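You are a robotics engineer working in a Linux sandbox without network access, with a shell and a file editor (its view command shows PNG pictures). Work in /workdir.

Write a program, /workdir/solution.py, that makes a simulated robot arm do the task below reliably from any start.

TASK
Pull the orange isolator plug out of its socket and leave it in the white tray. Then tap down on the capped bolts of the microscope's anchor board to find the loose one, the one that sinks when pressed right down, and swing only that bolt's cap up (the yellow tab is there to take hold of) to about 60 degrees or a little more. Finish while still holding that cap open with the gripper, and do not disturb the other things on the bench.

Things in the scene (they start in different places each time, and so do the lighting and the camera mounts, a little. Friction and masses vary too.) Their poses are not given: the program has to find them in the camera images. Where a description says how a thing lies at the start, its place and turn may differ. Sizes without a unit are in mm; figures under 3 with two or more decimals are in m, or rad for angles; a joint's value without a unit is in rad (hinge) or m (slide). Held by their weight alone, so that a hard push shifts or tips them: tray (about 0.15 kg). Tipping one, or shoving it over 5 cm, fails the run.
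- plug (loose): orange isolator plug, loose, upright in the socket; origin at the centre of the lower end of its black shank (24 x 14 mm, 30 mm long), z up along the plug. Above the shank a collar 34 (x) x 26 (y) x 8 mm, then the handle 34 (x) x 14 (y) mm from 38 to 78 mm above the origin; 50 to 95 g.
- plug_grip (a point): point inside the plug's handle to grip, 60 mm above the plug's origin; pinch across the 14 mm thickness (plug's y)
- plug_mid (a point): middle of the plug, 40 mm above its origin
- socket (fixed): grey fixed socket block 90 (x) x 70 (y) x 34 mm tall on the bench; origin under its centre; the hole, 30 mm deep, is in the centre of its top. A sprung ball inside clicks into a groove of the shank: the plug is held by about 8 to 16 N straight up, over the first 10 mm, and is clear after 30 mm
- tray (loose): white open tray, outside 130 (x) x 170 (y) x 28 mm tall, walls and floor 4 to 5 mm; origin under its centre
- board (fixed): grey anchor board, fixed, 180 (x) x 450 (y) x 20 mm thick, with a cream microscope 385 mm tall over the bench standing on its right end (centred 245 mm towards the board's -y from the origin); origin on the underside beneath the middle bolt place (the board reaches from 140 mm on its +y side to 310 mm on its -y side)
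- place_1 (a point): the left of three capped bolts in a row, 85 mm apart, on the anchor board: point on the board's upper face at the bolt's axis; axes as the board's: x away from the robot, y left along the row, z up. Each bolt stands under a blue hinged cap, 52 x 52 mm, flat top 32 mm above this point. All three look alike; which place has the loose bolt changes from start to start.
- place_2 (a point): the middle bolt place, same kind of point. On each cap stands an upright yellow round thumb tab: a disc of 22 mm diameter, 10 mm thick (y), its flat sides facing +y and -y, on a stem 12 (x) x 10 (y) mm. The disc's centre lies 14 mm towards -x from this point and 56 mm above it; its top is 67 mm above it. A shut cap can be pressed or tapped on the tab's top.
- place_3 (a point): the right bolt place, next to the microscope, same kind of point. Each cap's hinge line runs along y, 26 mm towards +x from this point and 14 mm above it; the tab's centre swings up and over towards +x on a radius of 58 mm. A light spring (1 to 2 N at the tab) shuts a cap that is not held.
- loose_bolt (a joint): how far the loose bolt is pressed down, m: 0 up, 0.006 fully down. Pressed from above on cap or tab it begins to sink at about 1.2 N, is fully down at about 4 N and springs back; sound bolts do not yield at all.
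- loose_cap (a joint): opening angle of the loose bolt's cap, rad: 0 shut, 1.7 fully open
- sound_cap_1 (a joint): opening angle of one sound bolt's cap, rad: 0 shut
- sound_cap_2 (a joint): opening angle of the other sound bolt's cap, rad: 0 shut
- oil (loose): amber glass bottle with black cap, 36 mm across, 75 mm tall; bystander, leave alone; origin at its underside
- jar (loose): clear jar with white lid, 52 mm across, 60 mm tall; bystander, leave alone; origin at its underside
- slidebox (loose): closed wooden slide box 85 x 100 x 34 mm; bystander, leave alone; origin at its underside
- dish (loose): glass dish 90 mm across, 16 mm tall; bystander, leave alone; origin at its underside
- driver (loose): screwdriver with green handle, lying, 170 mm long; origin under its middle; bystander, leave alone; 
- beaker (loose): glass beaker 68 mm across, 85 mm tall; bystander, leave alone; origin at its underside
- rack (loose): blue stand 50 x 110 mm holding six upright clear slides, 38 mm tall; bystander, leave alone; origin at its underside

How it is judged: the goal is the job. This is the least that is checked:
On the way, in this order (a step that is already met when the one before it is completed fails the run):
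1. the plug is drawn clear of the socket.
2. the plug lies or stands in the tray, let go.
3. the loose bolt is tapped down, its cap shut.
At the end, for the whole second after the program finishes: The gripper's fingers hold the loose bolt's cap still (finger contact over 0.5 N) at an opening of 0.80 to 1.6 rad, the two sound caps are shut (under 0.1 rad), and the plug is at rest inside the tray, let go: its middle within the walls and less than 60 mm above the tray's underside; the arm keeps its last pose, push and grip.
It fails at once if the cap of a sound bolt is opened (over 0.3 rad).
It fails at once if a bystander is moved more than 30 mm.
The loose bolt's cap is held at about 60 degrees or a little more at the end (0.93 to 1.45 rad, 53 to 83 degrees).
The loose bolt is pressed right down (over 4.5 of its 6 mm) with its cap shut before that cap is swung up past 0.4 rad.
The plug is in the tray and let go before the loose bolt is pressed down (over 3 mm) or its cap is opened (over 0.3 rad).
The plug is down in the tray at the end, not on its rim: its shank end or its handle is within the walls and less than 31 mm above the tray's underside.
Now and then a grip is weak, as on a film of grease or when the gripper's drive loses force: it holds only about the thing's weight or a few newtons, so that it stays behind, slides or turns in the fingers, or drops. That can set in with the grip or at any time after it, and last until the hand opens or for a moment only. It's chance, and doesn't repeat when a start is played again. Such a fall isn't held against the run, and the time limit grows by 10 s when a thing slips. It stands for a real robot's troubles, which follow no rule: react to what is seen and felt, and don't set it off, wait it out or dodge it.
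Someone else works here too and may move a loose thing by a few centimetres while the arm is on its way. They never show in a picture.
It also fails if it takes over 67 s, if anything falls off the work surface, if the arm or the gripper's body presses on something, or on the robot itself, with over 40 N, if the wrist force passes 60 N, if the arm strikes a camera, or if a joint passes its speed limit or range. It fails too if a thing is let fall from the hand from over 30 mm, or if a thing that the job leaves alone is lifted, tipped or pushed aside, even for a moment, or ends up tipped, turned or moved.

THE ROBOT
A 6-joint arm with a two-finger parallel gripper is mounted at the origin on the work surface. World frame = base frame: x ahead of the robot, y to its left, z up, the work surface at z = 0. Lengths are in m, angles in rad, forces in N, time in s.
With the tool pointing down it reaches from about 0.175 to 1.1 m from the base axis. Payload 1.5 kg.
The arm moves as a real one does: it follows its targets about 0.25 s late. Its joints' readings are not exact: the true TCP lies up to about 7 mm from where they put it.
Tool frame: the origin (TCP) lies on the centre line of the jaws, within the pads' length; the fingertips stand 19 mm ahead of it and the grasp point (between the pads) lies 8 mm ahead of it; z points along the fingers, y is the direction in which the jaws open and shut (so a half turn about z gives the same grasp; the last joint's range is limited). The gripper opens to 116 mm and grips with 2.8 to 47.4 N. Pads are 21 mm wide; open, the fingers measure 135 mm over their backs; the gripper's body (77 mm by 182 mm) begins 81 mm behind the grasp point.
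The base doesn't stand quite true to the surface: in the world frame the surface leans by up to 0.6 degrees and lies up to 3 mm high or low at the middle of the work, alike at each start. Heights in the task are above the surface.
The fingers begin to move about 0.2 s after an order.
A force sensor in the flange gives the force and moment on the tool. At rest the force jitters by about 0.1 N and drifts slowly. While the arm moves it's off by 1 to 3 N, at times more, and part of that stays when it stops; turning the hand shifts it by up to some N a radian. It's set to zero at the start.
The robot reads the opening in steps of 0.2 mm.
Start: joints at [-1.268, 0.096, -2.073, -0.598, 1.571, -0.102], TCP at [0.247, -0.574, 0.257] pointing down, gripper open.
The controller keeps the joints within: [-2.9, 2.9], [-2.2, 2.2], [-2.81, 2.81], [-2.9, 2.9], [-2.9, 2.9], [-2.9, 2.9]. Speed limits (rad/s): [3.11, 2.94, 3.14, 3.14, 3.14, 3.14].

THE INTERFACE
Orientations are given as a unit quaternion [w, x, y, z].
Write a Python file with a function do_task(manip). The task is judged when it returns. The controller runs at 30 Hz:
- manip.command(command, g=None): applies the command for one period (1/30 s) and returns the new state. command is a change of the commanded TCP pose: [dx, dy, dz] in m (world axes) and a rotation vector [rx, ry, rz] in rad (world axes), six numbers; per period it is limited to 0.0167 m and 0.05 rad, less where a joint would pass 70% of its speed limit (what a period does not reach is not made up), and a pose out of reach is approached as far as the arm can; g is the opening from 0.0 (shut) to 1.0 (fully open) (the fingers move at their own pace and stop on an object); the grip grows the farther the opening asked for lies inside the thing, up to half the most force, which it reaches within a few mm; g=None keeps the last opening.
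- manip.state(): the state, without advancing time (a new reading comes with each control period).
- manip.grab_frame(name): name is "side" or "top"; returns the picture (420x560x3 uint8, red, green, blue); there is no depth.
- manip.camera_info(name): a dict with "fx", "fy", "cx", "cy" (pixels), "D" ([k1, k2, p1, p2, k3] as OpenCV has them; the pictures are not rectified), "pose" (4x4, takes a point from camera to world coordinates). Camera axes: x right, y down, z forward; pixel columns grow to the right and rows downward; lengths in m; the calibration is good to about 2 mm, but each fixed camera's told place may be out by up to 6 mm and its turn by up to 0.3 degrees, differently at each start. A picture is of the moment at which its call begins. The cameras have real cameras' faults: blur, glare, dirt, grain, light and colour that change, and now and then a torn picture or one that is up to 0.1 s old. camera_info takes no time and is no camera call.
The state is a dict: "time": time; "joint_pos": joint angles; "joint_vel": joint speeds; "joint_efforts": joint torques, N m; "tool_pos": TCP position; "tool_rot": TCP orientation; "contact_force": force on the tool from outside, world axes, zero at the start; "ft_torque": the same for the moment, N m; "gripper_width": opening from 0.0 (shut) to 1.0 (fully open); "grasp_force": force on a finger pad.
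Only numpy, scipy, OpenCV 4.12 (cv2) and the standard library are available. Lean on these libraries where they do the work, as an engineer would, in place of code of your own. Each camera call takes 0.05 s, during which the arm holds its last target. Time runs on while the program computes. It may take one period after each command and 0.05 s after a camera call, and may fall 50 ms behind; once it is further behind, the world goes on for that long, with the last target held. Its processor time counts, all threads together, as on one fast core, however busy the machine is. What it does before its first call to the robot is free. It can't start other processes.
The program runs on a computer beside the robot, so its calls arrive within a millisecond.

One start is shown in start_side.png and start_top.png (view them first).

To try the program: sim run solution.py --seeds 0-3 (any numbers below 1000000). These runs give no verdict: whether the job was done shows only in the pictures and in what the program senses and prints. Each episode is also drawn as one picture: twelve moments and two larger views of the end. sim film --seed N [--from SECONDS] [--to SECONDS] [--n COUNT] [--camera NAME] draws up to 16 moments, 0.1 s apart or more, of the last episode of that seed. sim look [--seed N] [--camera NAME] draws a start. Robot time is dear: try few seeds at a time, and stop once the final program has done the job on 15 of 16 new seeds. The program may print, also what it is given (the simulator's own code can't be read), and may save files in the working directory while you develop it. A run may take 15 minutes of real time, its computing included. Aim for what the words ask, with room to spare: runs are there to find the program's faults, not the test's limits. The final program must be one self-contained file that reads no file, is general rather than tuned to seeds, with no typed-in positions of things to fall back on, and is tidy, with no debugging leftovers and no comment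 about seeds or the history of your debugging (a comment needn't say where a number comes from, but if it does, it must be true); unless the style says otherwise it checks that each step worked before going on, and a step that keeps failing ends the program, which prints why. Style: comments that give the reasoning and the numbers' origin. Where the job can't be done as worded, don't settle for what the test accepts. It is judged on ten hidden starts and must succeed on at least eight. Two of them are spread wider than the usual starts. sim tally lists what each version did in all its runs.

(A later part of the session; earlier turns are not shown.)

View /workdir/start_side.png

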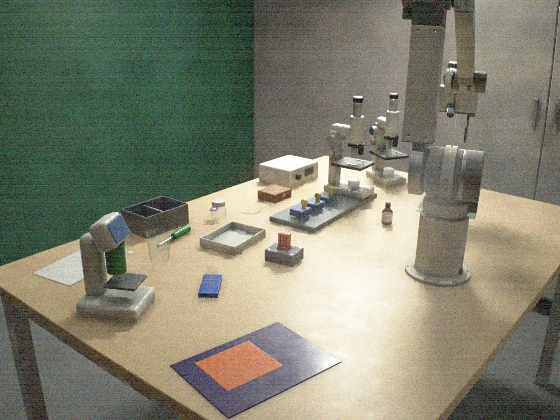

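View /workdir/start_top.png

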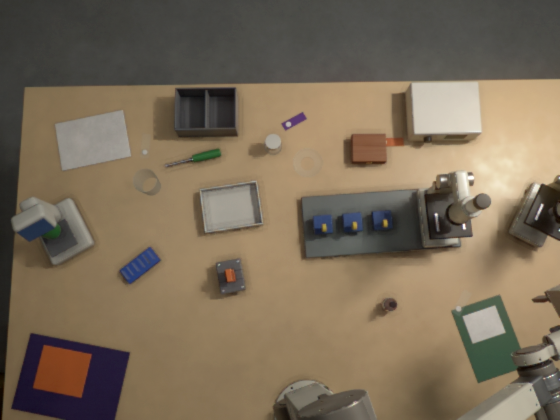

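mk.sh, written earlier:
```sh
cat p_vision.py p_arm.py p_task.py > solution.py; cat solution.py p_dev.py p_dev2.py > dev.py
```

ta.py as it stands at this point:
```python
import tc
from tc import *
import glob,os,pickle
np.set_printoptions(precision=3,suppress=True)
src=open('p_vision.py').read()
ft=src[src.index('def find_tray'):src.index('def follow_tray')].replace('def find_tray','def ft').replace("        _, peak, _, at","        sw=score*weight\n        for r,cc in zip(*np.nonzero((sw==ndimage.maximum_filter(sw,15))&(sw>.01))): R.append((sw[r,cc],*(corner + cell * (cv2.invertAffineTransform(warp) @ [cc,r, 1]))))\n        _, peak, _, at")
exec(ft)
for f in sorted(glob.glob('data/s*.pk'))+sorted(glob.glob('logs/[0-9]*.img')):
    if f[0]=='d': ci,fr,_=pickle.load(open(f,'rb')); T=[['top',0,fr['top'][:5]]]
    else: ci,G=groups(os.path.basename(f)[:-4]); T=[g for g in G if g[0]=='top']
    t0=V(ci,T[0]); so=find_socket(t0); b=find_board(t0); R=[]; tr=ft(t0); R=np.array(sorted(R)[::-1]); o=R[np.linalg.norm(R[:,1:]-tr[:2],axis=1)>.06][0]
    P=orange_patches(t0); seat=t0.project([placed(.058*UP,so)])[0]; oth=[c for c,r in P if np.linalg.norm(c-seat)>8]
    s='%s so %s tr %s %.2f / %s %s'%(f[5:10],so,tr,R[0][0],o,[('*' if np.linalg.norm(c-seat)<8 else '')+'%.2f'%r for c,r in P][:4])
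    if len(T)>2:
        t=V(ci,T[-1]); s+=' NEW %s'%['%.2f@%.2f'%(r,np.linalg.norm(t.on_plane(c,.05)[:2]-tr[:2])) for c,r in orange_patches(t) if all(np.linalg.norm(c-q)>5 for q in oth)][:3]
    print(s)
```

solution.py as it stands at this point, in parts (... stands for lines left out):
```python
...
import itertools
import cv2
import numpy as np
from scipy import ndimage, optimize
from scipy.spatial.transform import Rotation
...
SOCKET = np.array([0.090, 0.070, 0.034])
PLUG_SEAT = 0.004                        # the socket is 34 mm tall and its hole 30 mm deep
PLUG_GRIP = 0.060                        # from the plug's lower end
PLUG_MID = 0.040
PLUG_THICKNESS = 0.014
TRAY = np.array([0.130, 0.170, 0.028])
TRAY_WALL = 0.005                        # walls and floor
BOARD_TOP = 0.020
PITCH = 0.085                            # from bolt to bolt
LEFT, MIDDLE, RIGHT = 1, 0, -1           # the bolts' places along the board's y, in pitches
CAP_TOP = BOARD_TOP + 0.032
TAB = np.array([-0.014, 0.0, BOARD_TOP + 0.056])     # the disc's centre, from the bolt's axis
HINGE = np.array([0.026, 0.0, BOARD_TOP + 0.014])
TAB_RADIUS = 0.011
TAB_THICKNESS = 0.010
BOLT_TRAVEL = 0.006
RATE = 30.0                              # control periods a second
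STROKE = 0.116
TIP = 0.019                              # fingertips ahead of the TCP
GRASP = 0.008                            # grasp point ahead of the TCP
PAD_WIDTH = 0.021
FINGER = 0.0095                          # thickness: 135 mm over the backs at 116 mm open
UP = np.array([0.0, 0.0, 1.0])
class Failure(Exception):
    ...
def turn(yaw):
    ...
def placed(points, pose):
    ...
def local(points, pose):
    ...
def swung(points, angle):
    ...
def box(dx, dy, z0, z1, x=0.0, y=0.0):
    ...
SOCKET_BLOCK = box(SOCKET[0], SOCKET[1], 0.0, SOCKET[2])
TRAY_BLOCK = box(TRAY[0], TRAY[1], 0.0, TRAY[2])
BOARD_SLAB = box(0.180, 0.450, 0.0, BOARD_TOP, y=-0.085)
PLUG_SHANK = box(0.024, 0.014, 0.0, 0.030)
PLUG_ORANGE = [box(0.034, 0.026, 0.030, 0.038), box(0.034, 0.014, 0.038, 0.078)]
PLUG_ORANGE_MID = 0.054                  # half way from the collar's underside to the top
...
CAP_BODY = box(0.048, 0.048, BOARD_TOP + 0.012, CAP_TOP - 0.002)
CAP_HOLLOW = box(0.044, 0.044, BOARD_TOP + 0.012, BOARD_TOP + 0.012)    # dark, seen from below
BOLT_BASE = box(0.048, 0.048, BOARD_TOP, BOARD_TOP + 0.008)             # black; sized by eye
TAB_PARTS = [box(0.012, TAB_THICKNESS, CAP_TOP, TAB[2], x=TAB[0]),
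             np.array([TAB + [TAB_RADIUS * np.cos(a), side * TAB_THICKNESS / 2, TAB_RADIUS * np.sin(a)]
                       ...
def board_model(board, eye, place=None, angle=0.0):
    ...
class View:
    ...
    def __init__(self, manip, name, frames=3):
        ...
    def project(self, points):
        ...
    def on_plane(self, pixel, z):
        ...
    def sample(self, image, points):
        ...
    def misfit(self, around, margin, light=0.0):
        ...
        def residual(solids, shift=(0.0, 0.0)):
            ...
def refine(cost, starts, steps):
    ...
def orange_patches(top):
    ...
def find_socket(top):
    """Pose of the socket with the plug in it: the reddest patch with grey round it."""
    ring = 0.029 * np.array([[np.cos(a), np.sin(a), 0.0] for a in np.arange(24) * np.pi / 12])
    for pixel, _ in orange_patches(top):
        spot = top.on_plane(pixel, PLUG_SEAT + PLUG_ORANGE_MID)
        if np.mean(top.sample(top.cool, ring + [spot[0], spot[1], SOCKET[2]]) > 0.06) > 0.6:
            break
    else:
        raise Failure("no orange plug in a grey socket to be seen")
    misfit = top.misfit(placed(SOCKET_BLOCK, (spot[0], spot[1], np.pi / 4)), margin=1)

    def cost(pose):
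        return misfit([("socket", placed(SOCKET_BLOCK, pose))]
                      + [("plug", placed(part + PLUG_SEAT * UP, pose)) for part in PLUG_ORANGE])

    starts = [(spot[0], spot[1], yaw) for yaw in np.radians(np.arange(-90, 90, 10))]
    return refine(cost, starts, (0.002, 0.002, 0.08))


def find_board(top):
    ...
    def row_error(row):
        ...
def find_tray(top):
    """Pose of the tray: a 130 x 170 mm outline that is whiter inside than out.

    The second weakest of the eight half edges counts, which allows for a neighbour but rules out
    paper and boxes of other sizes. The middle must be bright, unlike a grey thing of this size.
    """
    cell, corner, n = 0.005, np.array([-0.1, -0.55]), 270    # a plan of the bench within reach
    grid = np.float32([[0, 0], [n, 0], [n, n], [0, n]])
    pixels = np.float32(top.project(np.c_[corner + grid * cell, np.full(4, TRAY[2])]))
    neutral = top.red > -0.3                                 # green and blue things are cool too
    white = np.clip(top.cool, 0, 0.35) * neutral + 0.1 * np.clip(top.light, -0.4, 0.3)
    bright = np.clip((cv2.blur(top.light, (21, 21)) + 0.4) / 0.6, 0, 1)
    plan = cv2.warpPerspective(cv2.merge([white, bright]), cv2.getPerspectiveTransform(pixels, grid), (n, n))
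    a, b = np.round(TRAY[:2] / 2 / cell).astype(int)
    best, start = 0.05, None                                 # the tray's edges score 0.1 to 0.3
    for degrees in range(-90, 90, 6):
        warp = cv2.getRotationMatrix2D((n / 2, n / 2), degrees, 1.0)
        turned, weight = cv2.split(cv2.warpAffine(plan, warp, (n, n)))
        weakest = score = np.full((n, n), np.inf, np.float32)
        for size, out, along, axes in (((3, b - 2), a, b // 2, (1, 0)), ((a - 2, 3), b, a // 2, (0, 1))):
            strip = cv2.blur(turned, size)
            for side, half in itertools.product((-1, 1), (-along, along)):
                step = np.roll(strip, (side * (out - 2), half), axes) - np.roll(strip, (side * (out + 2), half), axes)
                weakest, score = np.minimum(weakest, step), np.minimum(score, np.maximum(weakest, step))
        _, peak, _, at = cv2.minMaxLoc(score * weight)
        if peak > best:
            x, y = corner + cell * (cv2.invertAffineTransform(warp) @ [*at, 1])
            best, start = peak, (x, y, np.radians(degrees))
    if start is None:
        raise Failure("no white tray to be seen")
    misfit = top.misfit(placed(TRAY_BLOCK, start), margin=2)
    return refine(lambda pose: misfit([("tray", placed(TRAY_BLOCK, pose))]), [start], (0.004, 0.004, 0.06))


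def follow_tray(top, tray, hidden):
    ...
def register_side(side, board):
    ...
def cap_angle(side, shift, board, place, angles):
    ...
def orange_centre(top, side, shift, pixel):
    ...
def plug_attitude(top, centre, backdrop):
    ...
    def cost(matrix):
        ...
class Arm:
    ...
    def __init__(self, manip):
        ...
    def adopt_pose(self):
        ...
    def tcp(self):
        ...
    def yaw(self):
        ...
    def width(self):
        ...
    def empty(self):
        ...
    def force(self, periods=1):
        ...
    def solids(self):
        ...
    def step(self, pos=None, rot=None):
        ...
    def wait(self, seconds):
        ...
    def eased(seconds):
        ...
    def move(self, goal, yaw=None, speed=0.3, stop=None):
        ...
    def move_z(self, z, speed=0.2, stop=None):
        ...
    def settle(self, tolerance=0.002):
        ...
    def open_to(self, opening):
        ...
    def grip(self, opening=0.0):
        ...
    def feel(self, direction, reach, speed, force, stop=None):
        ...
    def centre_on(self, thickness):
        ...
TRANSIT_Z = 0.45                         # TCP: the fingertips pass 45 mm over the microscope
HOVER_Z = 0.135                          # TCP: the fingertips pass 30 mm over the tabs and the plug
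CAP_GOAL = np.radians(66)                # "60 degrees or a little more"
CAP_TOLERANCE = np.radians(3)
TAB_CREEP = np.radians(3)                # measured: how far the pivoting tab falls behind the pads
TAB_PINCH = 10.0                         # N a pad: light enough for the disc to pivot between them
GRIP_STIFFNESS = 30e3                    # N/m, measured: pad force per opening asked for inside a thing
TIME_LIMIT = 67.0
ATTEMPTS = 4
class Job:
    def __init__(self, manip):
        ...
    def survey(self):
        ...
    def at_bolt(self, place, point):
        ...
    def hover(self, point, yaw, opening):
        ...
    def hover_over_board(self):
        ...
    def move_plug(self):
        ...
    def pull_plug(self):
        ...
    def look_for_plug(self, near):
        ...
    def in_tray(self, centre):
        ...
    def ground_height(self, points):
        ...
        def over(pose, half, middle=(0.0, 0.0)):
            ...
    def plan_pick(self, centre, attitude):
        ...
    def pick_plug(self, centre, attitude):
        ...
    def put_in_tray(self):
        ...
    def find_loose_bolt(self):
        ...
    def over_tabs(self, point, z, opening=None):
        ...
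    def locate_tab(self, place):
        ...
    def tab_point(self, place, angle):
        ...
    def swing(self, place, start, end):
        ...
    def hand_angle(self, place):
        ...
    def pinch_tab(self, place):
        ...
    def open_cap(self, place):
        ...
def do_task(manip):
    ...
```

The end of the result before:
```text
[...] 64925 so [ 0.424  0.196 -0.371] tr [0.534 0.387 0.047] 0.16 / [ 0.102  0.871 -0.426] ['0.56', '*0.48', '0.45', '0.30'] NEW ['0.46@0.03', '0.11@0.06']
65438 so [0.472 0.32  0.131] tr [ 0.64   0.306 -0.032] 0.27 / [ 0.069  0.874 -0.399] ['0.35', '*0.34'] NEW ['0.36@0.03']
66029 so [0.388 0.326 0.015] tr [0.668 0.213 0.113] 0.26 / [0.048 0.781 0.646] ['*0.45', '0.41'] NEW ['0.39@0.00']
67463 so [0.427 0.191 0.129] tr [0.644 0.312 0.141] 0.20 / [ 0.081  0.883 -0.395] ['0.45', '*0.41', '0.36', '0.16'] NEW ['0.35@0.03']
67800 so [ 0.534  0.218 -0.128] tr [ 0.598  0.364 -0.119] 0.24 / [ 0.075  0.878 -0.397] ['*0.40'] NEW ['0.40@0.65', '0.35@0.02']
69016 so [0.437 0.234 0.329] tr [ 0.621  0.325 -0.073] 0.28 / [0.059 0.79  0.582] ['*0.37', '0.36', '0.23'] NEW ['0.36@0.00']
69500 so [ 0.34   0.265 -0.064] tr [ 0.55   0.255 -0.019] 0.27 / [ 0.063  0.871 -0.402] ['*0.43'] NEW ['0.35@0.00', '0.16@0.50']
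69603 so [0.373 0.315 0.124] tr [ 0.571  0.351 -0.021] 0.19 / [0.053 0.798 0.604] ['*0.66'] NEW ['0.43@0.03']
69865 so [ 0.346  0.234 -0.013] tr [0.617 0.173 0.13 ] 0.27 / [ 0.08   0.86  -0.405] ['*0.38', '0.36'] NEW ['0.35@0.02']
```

```bash
cd /workdir; python3 - <<'E'
def rep(f,*P):
    s=open(f).read()
    for a,b in P:
        assert s.count(a)==1,a
        s=s.replace(a,b)
    open(f,'w').write(s)
rep('p_vision.py',("neutral + 0.1 * np","neutral + 0.03 * np"),("the reddest patch with grey round it","the orange patch with grey all round it"),
("""    for pixel, _ in orange_patches(top):
        spot = top.on_plane(pixel, PLUG_SEAT + PLUG_ORANGE_MID)
        if np.mean(top.sample(top.cool, ring + [spot[0], spot[1], SOCKET[2]]) > 0.06) > 0.6:
            break
    else:
        raise""","""    best, spot = 0.4, None
    for pixel, redness in orange_patches(top):
        point = top.on_plane(pixel, PLUG_SEAT + PLUG_ORANGE_MID)
        grey_share = np.mean(top.sample(top.cool, ring + [point[0], point[1], SOCKET[2]]) > 0.06)
        score = grey_share * min(redness / 0.25, 1.0)        # the plug measures 0.25 or more
        if score > best:
            best, spot = score, point
    if spot is None:
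        raise"""))
E
sh mk.sh; sed -i "s/^exec(ft)/exec(ft); exec(src[src.index('def find_socket'):src.index('def find_board')].replace('        if score > best','        print(\"%.2f\"%score,end=\" \") if score>.1 else 0\\\\n        if score > best'))/" ta.py; python3 ta.py | cut -c1-120; awk 'length>120{print FNR": "length}' solution.py
```

```text
1.00 s0_82 so [ 0.529  0.167 -0.385] tr [0.55  0.396 0.046] 0.20 / [0.055 0.113 0.55 ] ['*0.28']
0.96 s1_17 so [ 0.479  0.349 -0.181] tr [0.502 0.177 0.144] 0.25 / [0.054 0.789 0.593] ['0.43', '*0.41', '0.37']
1.00 0.12 0.28 s2_17 so [ 0.386  0.188 -0.402] tr [ 0.555  0.339 -0.139] 0.14 / [ 0.068  0.869 -0.401] ['*0.46', '0.40',
0.96 s3_17 so [ 0.534  0.218 -0.109] tr [ 0.598  0.363 -0.12 ] 0.25 / [ 0.079  0.878 -0.397] ['*0.43']
0.17 0.88 0.21 s4_17 so [0.585 0.2   0.147] tr [ 0.617  0.354 -0.047] 0.25 / [0.062 0.792 0.576] ['0.46', '0.45', '*0.43
1.00 s5_47 so [0.388 0.326 0.015] tr [0.668 0.213 0.113] 0.27 / [0.046 0.788 0.665] ['*0.45', '0.41']
1.00 s6_48 so [0.339 0.315 0.107] tr [ 0.515  0.297 -0.099] 0.28 / [0.039 0.784 0.656] ['*0.39', '0.38']
0.96 s7_49 so [ 0.528  0.208 -0.267] tr [ 0.519  0.382 -0.007] 0.27 / [0.064 0.806 0.576] ['*0.41', '0.35']
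0.17 0.88 0.21 57733 so [0.585 0.2   0.147] tr [ 0.617  0.354 -0.047] 0.25 / [0.062 0.792 0.576] ['0.46', '0.45', '*0.43
1.00 0.44 57781 so [ 0.362  0.205 -0.109] tr [ 0.519  0.293 -0.072] 0.25 / [ 0.05   0.856 -0.411] ['*0.43', '0.19'] NEW 
0.96 0.25 58164 so [ 0.437  0.283 -0.248] tr [0.641 0.248 0.019] 0.26 / [ 0.072  0.869 -0.401] ['*0.45', '0.35', '0.29']
1.00 59857 so [ 0.454  0.165 -0.224] tr [ 0.553  0.333 -0.115] 0.15 / [ 0.04   0.831 -0.408] ['0.34', '*0.31'] NEW ['0.3
1.00 59983 so [ 0.529  0.167 -0.379] tr [0.55  0.396 0.05 ] 0.20 / [0.054 0.113 0.55 ] ['*0.29'] NEW ['0.31@0.01']
1.00 60963 so [0.339 0.315 0.107] tr [ 0.515  0.297 -0.099] 0.28 / [0.039 0.784 0.656] ['*0.39', '0.38'] NEW ['0.52@0.48
0.96 61537 so [ 0.479  0.349 -0.181] tr [0.502 0.177 0.144] 0.25 / [0.054 0.789 0.593] ['0.43', '*0.41', '0.37'] NEW ['0
1.00 62369 so [0.448 0.28  0.272] tr [0.701 0.163 0.049] 0.24 / [ 0.042  0.862 -0.402] ['*0.45', '0.40'] NEW ['0.39@0.00
0.96 63825 so [0.513 0.212 0.184] tr [ 0.695  0.222 -0.045] 0.16 / [0.052 0.787 0.674] ['0.41', '*0.37'] NEW ['0.25@0.03
1.00 0.12 0.26 64070 so [ 0.386  0.188 -0.403] tr [ 0.555  0.339 -0.142] 0.14 / [ 0.065  0.869 -0.401] ['*0.47', '0.40',
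0.21 1.00 0.38 0.50 0.46 0.32 0.28 0.46 0.11 0.13 0.44 64925 so [ 0.424  0.196 -0.371] tr [0.534 0.387 0.048] 0.18 / [ 0
0.96 65438 so [0.472 0.32  0.131] tr [ 0.64   0.306 -0.032] 0.27 / [ 0.062  0.874 -0.399] ['0.35', '*0.34'] NEW ['0.36@0
1.00 66029 so [0.388 0.326 0.015] tr [0.668 0.213 0.113] 0.27 / [0.046 0.788 0.665] ['*0.45', '0.41'] NEW ['0.39@0.00']
0.17 1.00 0.37 67463 so [0.427 0.191 0.129] tr [0.644 0.312 0.141] 0.23 / [ 0.077  0.878 -0.397] ['0.45', '*0.41', '0.36
0.96 67800 so [ 0.534  0.218 -0.128] tr [ 0.598  0.364 -0.119] 0.27 / [ 0.073  0.878 -0.397] ['*0.40'] NEW ['0.40@0.65',
1.00 69016 so [0.437 0.234 0.329] tr [ 0.621  0.325 -0.073] 0.28 / [0.057 0.79  0.582] ['*0.37', '0.36', '0.23'] NEW ['0
1.00 69500 so [ 0.34   0.265 -0.064] tr [ 0.55   0.255 -0.019] 0.29 / [0.057 0.802 0.599] ['*0.43'] NEW ['0.35@0.00', '0
0.83 69603 so [0.373 0.315 0.124] tr [ 0.572  0.351 -0.024] 0.22 / [0.052 0.798 0.604] ['*0.66'] NEW ['0.43@0.03']
1.00 69865 so [ 0.346  0.234 -0.013] tr [0.617 0.173 0.13 ] 0.27 / [ 0.065  0.871 -0.405] ['*0.38', '0.36'] NEW ['0.35@0
```

```bash
cd /workdir; sim run solution.py --seeds 105-105 | grep -v drawn; sim run solution.py --seeds 200-207 | grep -v drawn
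```

```text
seed 105: ran (54.69 s, 0.07 s of it while the program computed)
  peaks (forces smoothed over 0.04 s; joint_speed as a share of its limit): {'wrist_N': 16.04, 'joint_speed': 0.33}; upsets: ['tray was moved 29 mm at 5.1 s']
  printed:
    the plug has stayed in its socket
    done: the cap at place 1 is held open at 65 degrees
1 run
seed 200: ran (45.57 s, 0.12 s of it while the program computed)
  peaks (forces smoothed over 0.04 s; joint_speed as a share of its limit): {'wrist_N': 26.33, 'joint_speed': 0.32}
  printed:
    done: the cap at place 1 is held open at 64 degrees
seed 201: ran (48.83 s, 0.07 s of it while the program computed)
  peaks (forces smoothed over 0.04 s; joint_speed as a share of its limit): {'wrist_N': 25.98, 'joint_speed': 0.32}
  printed:
    done: the cap at place 3 is held open at 68 degrees
seed 202: ran (44.06 s, 0.06 s of it while the program computed)
  peaks (forces smoothed over 0.04 s; joint_speed as a share of its limit): {'wrist_N': 23.58, 'joint_speed': 0.36}
  printed:
    done: the cap at place 1 is held open at 69 degrees
seed 203: ran (44.41 s, 0.11 s of it while the program computed)
  peaks (forces smoothed over 0.04 s; joint_speed as a share of its limit): {'wrist_N': 23.54, 'joint_speed': 0.37}; upsets: ['tray was moved 23 mm at 8.9 s']
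  printed:
    done: the cap at place 1 is held open at 68 degrees
seed 204: ran (51.87 s, 0.07 s of it while the program computed)
  peaks (forces smoothed over 0.04 s; joint_speed as a share of its limit): {'wrist_N': 19.58, 'joint_speed': 0.37}
  printed:
    done: the cap at place 3 is held open at 63 degrees
seed 205: ran (51.88 s, 0.08 s of it while the program computed)
  peaks (forces smoothed over 0.04 s; joint_speed as a share of its limit): {'wrist_N': 23.12, 'joint_speed': 0.43}; upsets: ['tray was moved 21 mm at 5.8 s']
  printed:
    done: the cap at place 3 is held open at 64 degrees
seed 206: ran (43.03 s, 0.07 s of it while the program computed)
  peaks (forces smoothed over 0.04 s; joint_speed as a share of its limit): {'wrist_N': 19.49, 'joint_speed': 0.32}; upsets: ['tray was moved 22 mm at 5.9 s']
  printed:
    done: the cap at place 2 is held open at 69 degrees
seed 207: ran (55.82 s, 0.08 s of it while the program computed)
  peaks (forces smoothed over 0.04 s; joint_speed as a share of its limit): {'wrist_N': 18.29, 'joint_speed': 0.38}; upsets: ['tray was moved 16 mm at 4.8 s']
  printed:
    the plug has stayed in its socket
    done: the cap at place 3 is held open at 65 degrees
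8 run
```

```bash
cd /workdir; sim run solution.py --seeds 208-215 | grep -v drawn; python3 - <<'E'
import cv2,glob,os,numpy as np
for name,seeds in (('A',range(200,208)),('B',range(208,216))):
    o=[]
    for s in seeds:
        im=cv2.imread(max(glob.glob('pics/film_*_%d.png'%s),key=os.path.getmtime))
        o.append(np.hstack([cv2.resize(im[770:1020,110:540],(516,300)),cv2.resize(im[850:975,790:1030],(576,300),interpolation=cv2.INTER_CUBIC)]))
    cv2.imwrite('pics/%s.png'%name,np.vstack([np.hstack(o[i:i+2]) for i in range(0,8,2)]))
E
sim tally | tail -4
```

View /workdir/pics/A.png

View /workdir/pics/B.png

```text
seed 208: ran (43.98 s, 0.15 s of it while the program computed)
  peaks (forces smoothed over 0.04 s; joint_speed as a share of its limit): {'wrist_N': 24.12, 'joint_speed': 0.39}
  printed:
    done: the cap at place 2 is held open at 65 degrees
seed 209: ran (45.32 s, 0.07 s of it while the program computed)
  peaks (forces smoothed over 0.04 s; joint_speed as a share of its limit): {'wrist_N': 25.16, 'joint_speed': 0.35}
  printed:
    done: the cap at place 2 is held open at 66 degrees
seed 210: ran (45.15 s, 0.13 s of it while the program computed)
  peaks (forces smoothed over 0.04 s; joint_speed as a share of its limit): {'wrist_N': 22.32, 'joint_speed': 0.38}; upsets: ['tray was moved 23 mm at 6.3 s']
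  printed:
    done: the cap at place 2 is held open at 65 degrees
seed 211: ran (49.03 s, 0.14 s of it while the program computed)
  peaks (forces smoothed over 0.04 s; joint_speed as a share of its limit): {'wrist_N': 22.24, 'joint_speed': 0.36}; upsets: ['tray was moved 22 mm at 12.0 s']
  printed:
    done: the cap at place 3 is held open at 65 degrees
seed 212: ran (58.3 s, 0.1 s of it while the program computed)
  peaks (forces smoothed over 0.04 s; joint_speed as a share of its limit): {'wrist_N': 26.12, 'joint_speed': 0.37}
  printed:
    the plug has stayed in its socket
    done: the cap at place 3 is held open at 68 degrees
seed 213: ran (45.01 s, 0.09 s of it while the program computed)
  peaks (forces smoothed over 0.04 s; joint_speed as a share of its limit): {'wrist_N': 19.62, 'joint_speed': 0.36}
  printed:
    done: the cap at place 1 is held open at 65 degrees
seed 214: ran (48.58 s, 0.12 s of it while the program computed)
  peaks (forces smoothed over 0.04 s; joint_speed as a share of its limit): {'wrist_N': 20.25, 'joint_speed': 0.46}; upsets: ['tray was moved 24 mm at 5.5 s']
  printed:
    done: the cap at place 3 is held open at 68 degrees
seed 215: ran (55.86 s, 0.09 s of it while the program computed)
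  peaks (forces smoothed over 0.04 s; joint_speed as a share of its limit): {'wrist_N': 18.68, 'joint_speed': 0.36}; upsets: ['tray was moved 25 mm at 5.1 s']
  printed:
    the hold on the tab is not sound
    done: the cap at place 2 is held open at 67 degrees
8 run
version 16, exp.py: 1 runs, on seeds 22; peak wrist force 16 N, highest fall 0 mm, largest shift of a thing to be left alone 0 mm
version 17, solution.py: 8 runs, on seeds 100-107; peak wrist force 24 N, highest fall 0 mm, largest shift of a thing to be left alone 0 mm
version 18, dev.py: 1 runs, on seeds 105; peak wrist force 12 N, highest fall 0 mm, largest shift of a thing to be left alone 0 mm
version 19, solution.py as it stands: 17 runs, on seeds 105,200-215; peak wrist force 26 N, highest fall 0 mm, largest shift of a thing to be left alone 0 mm
```

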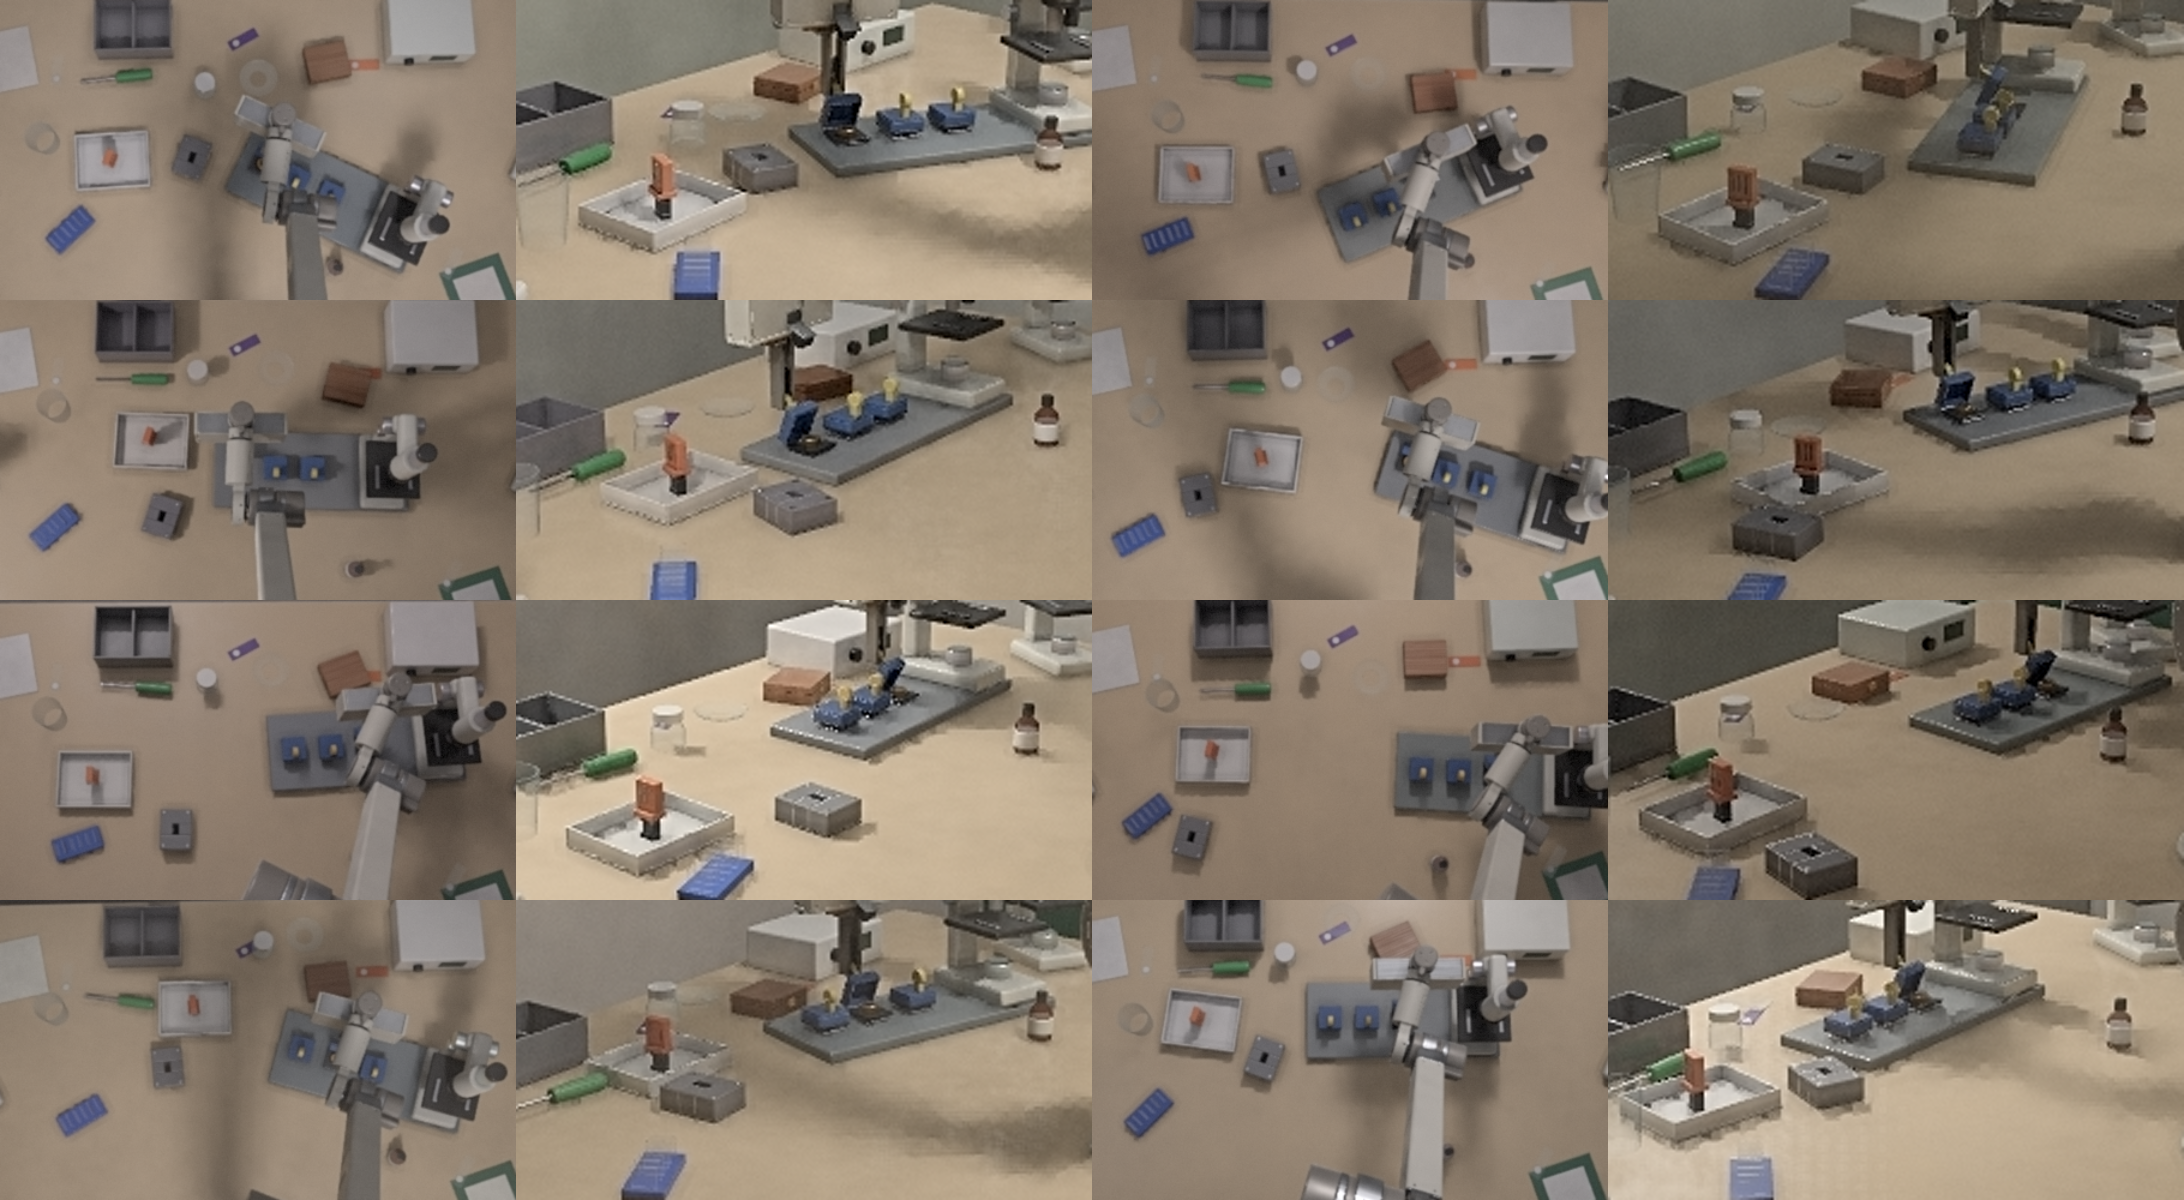

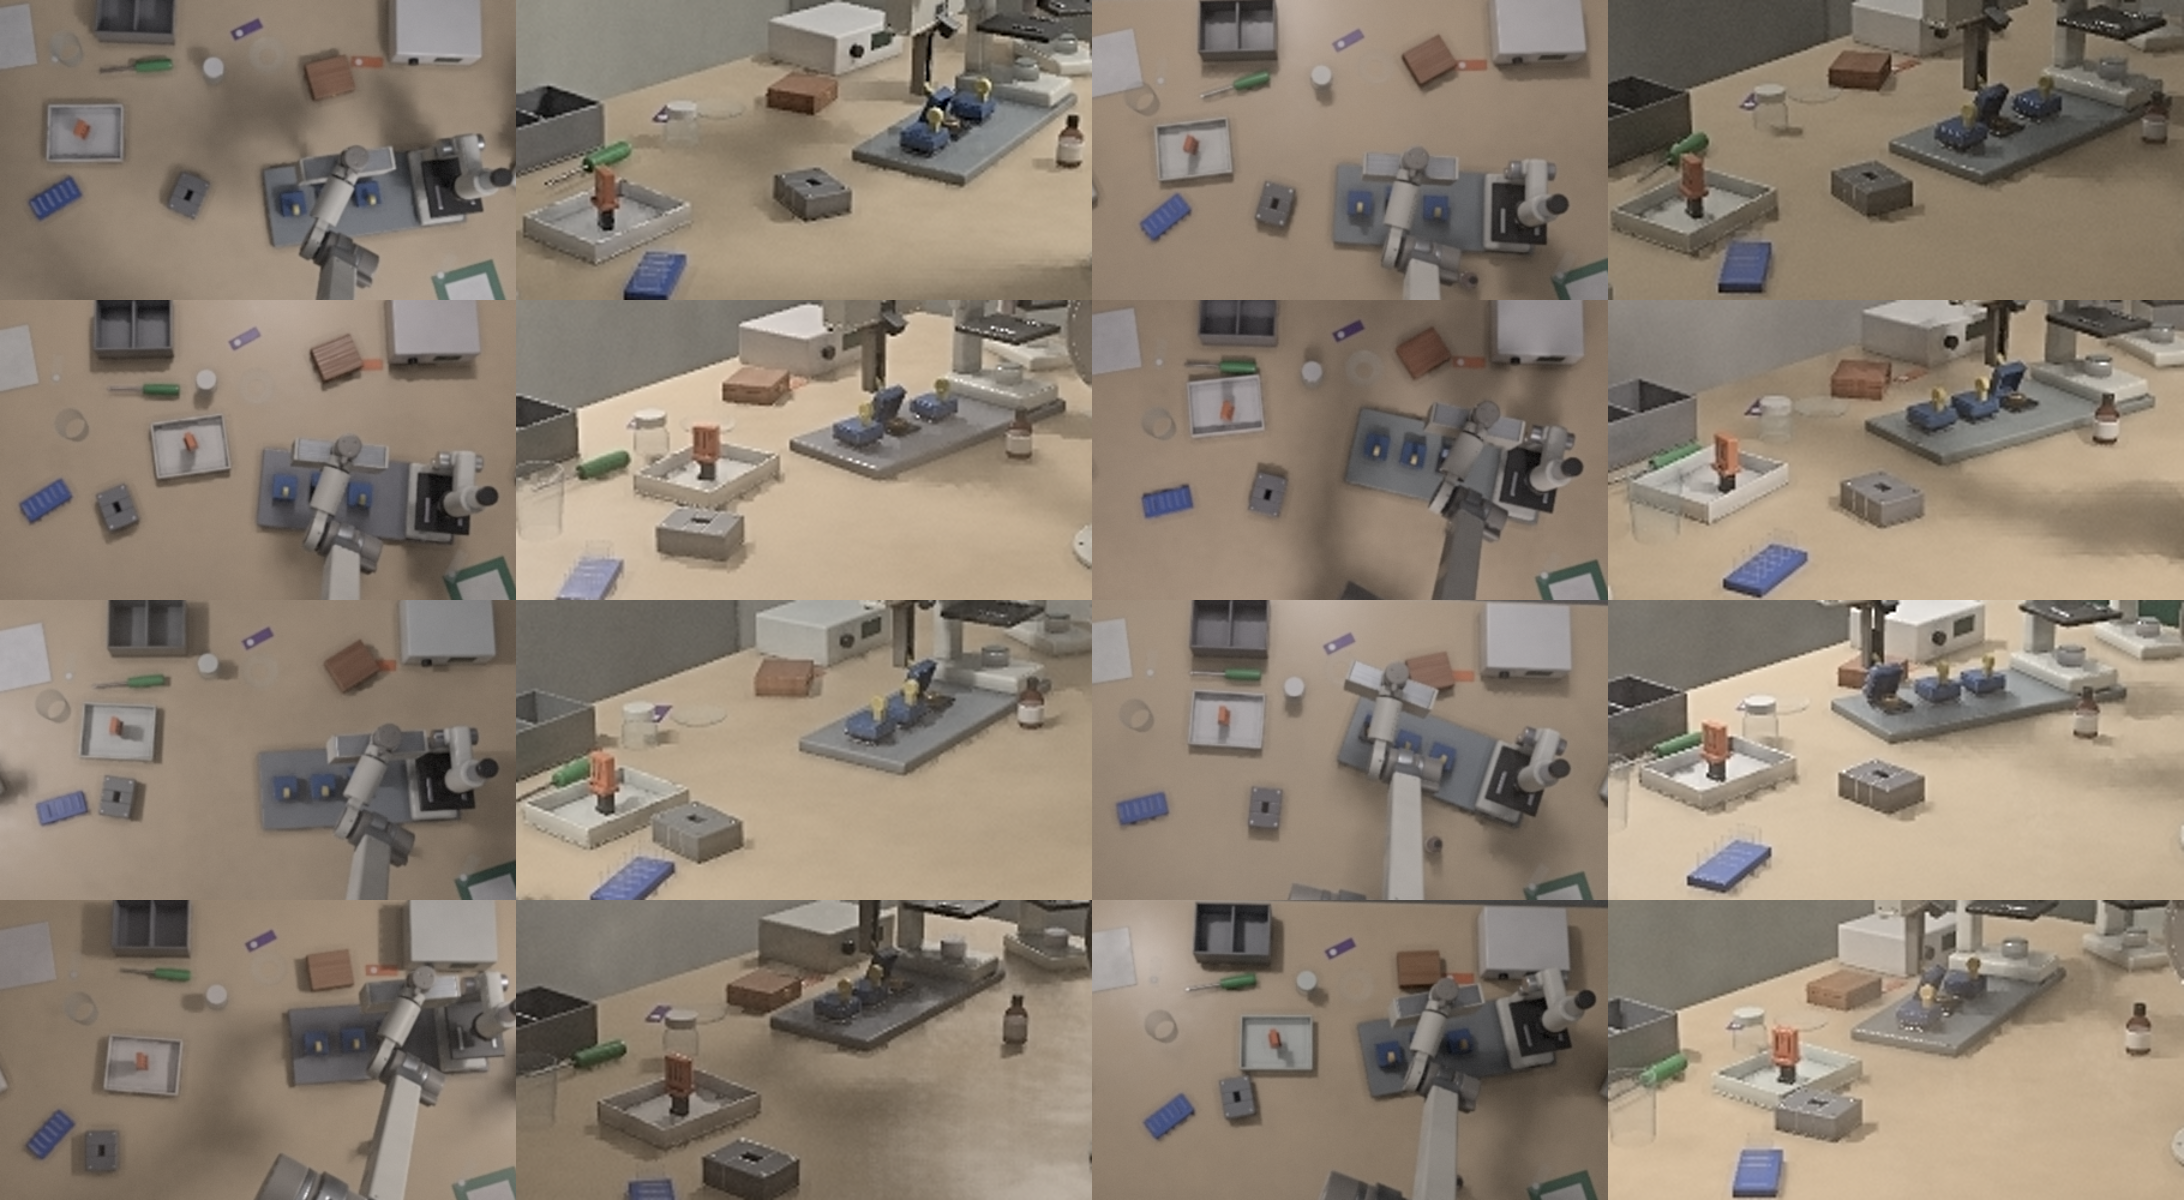

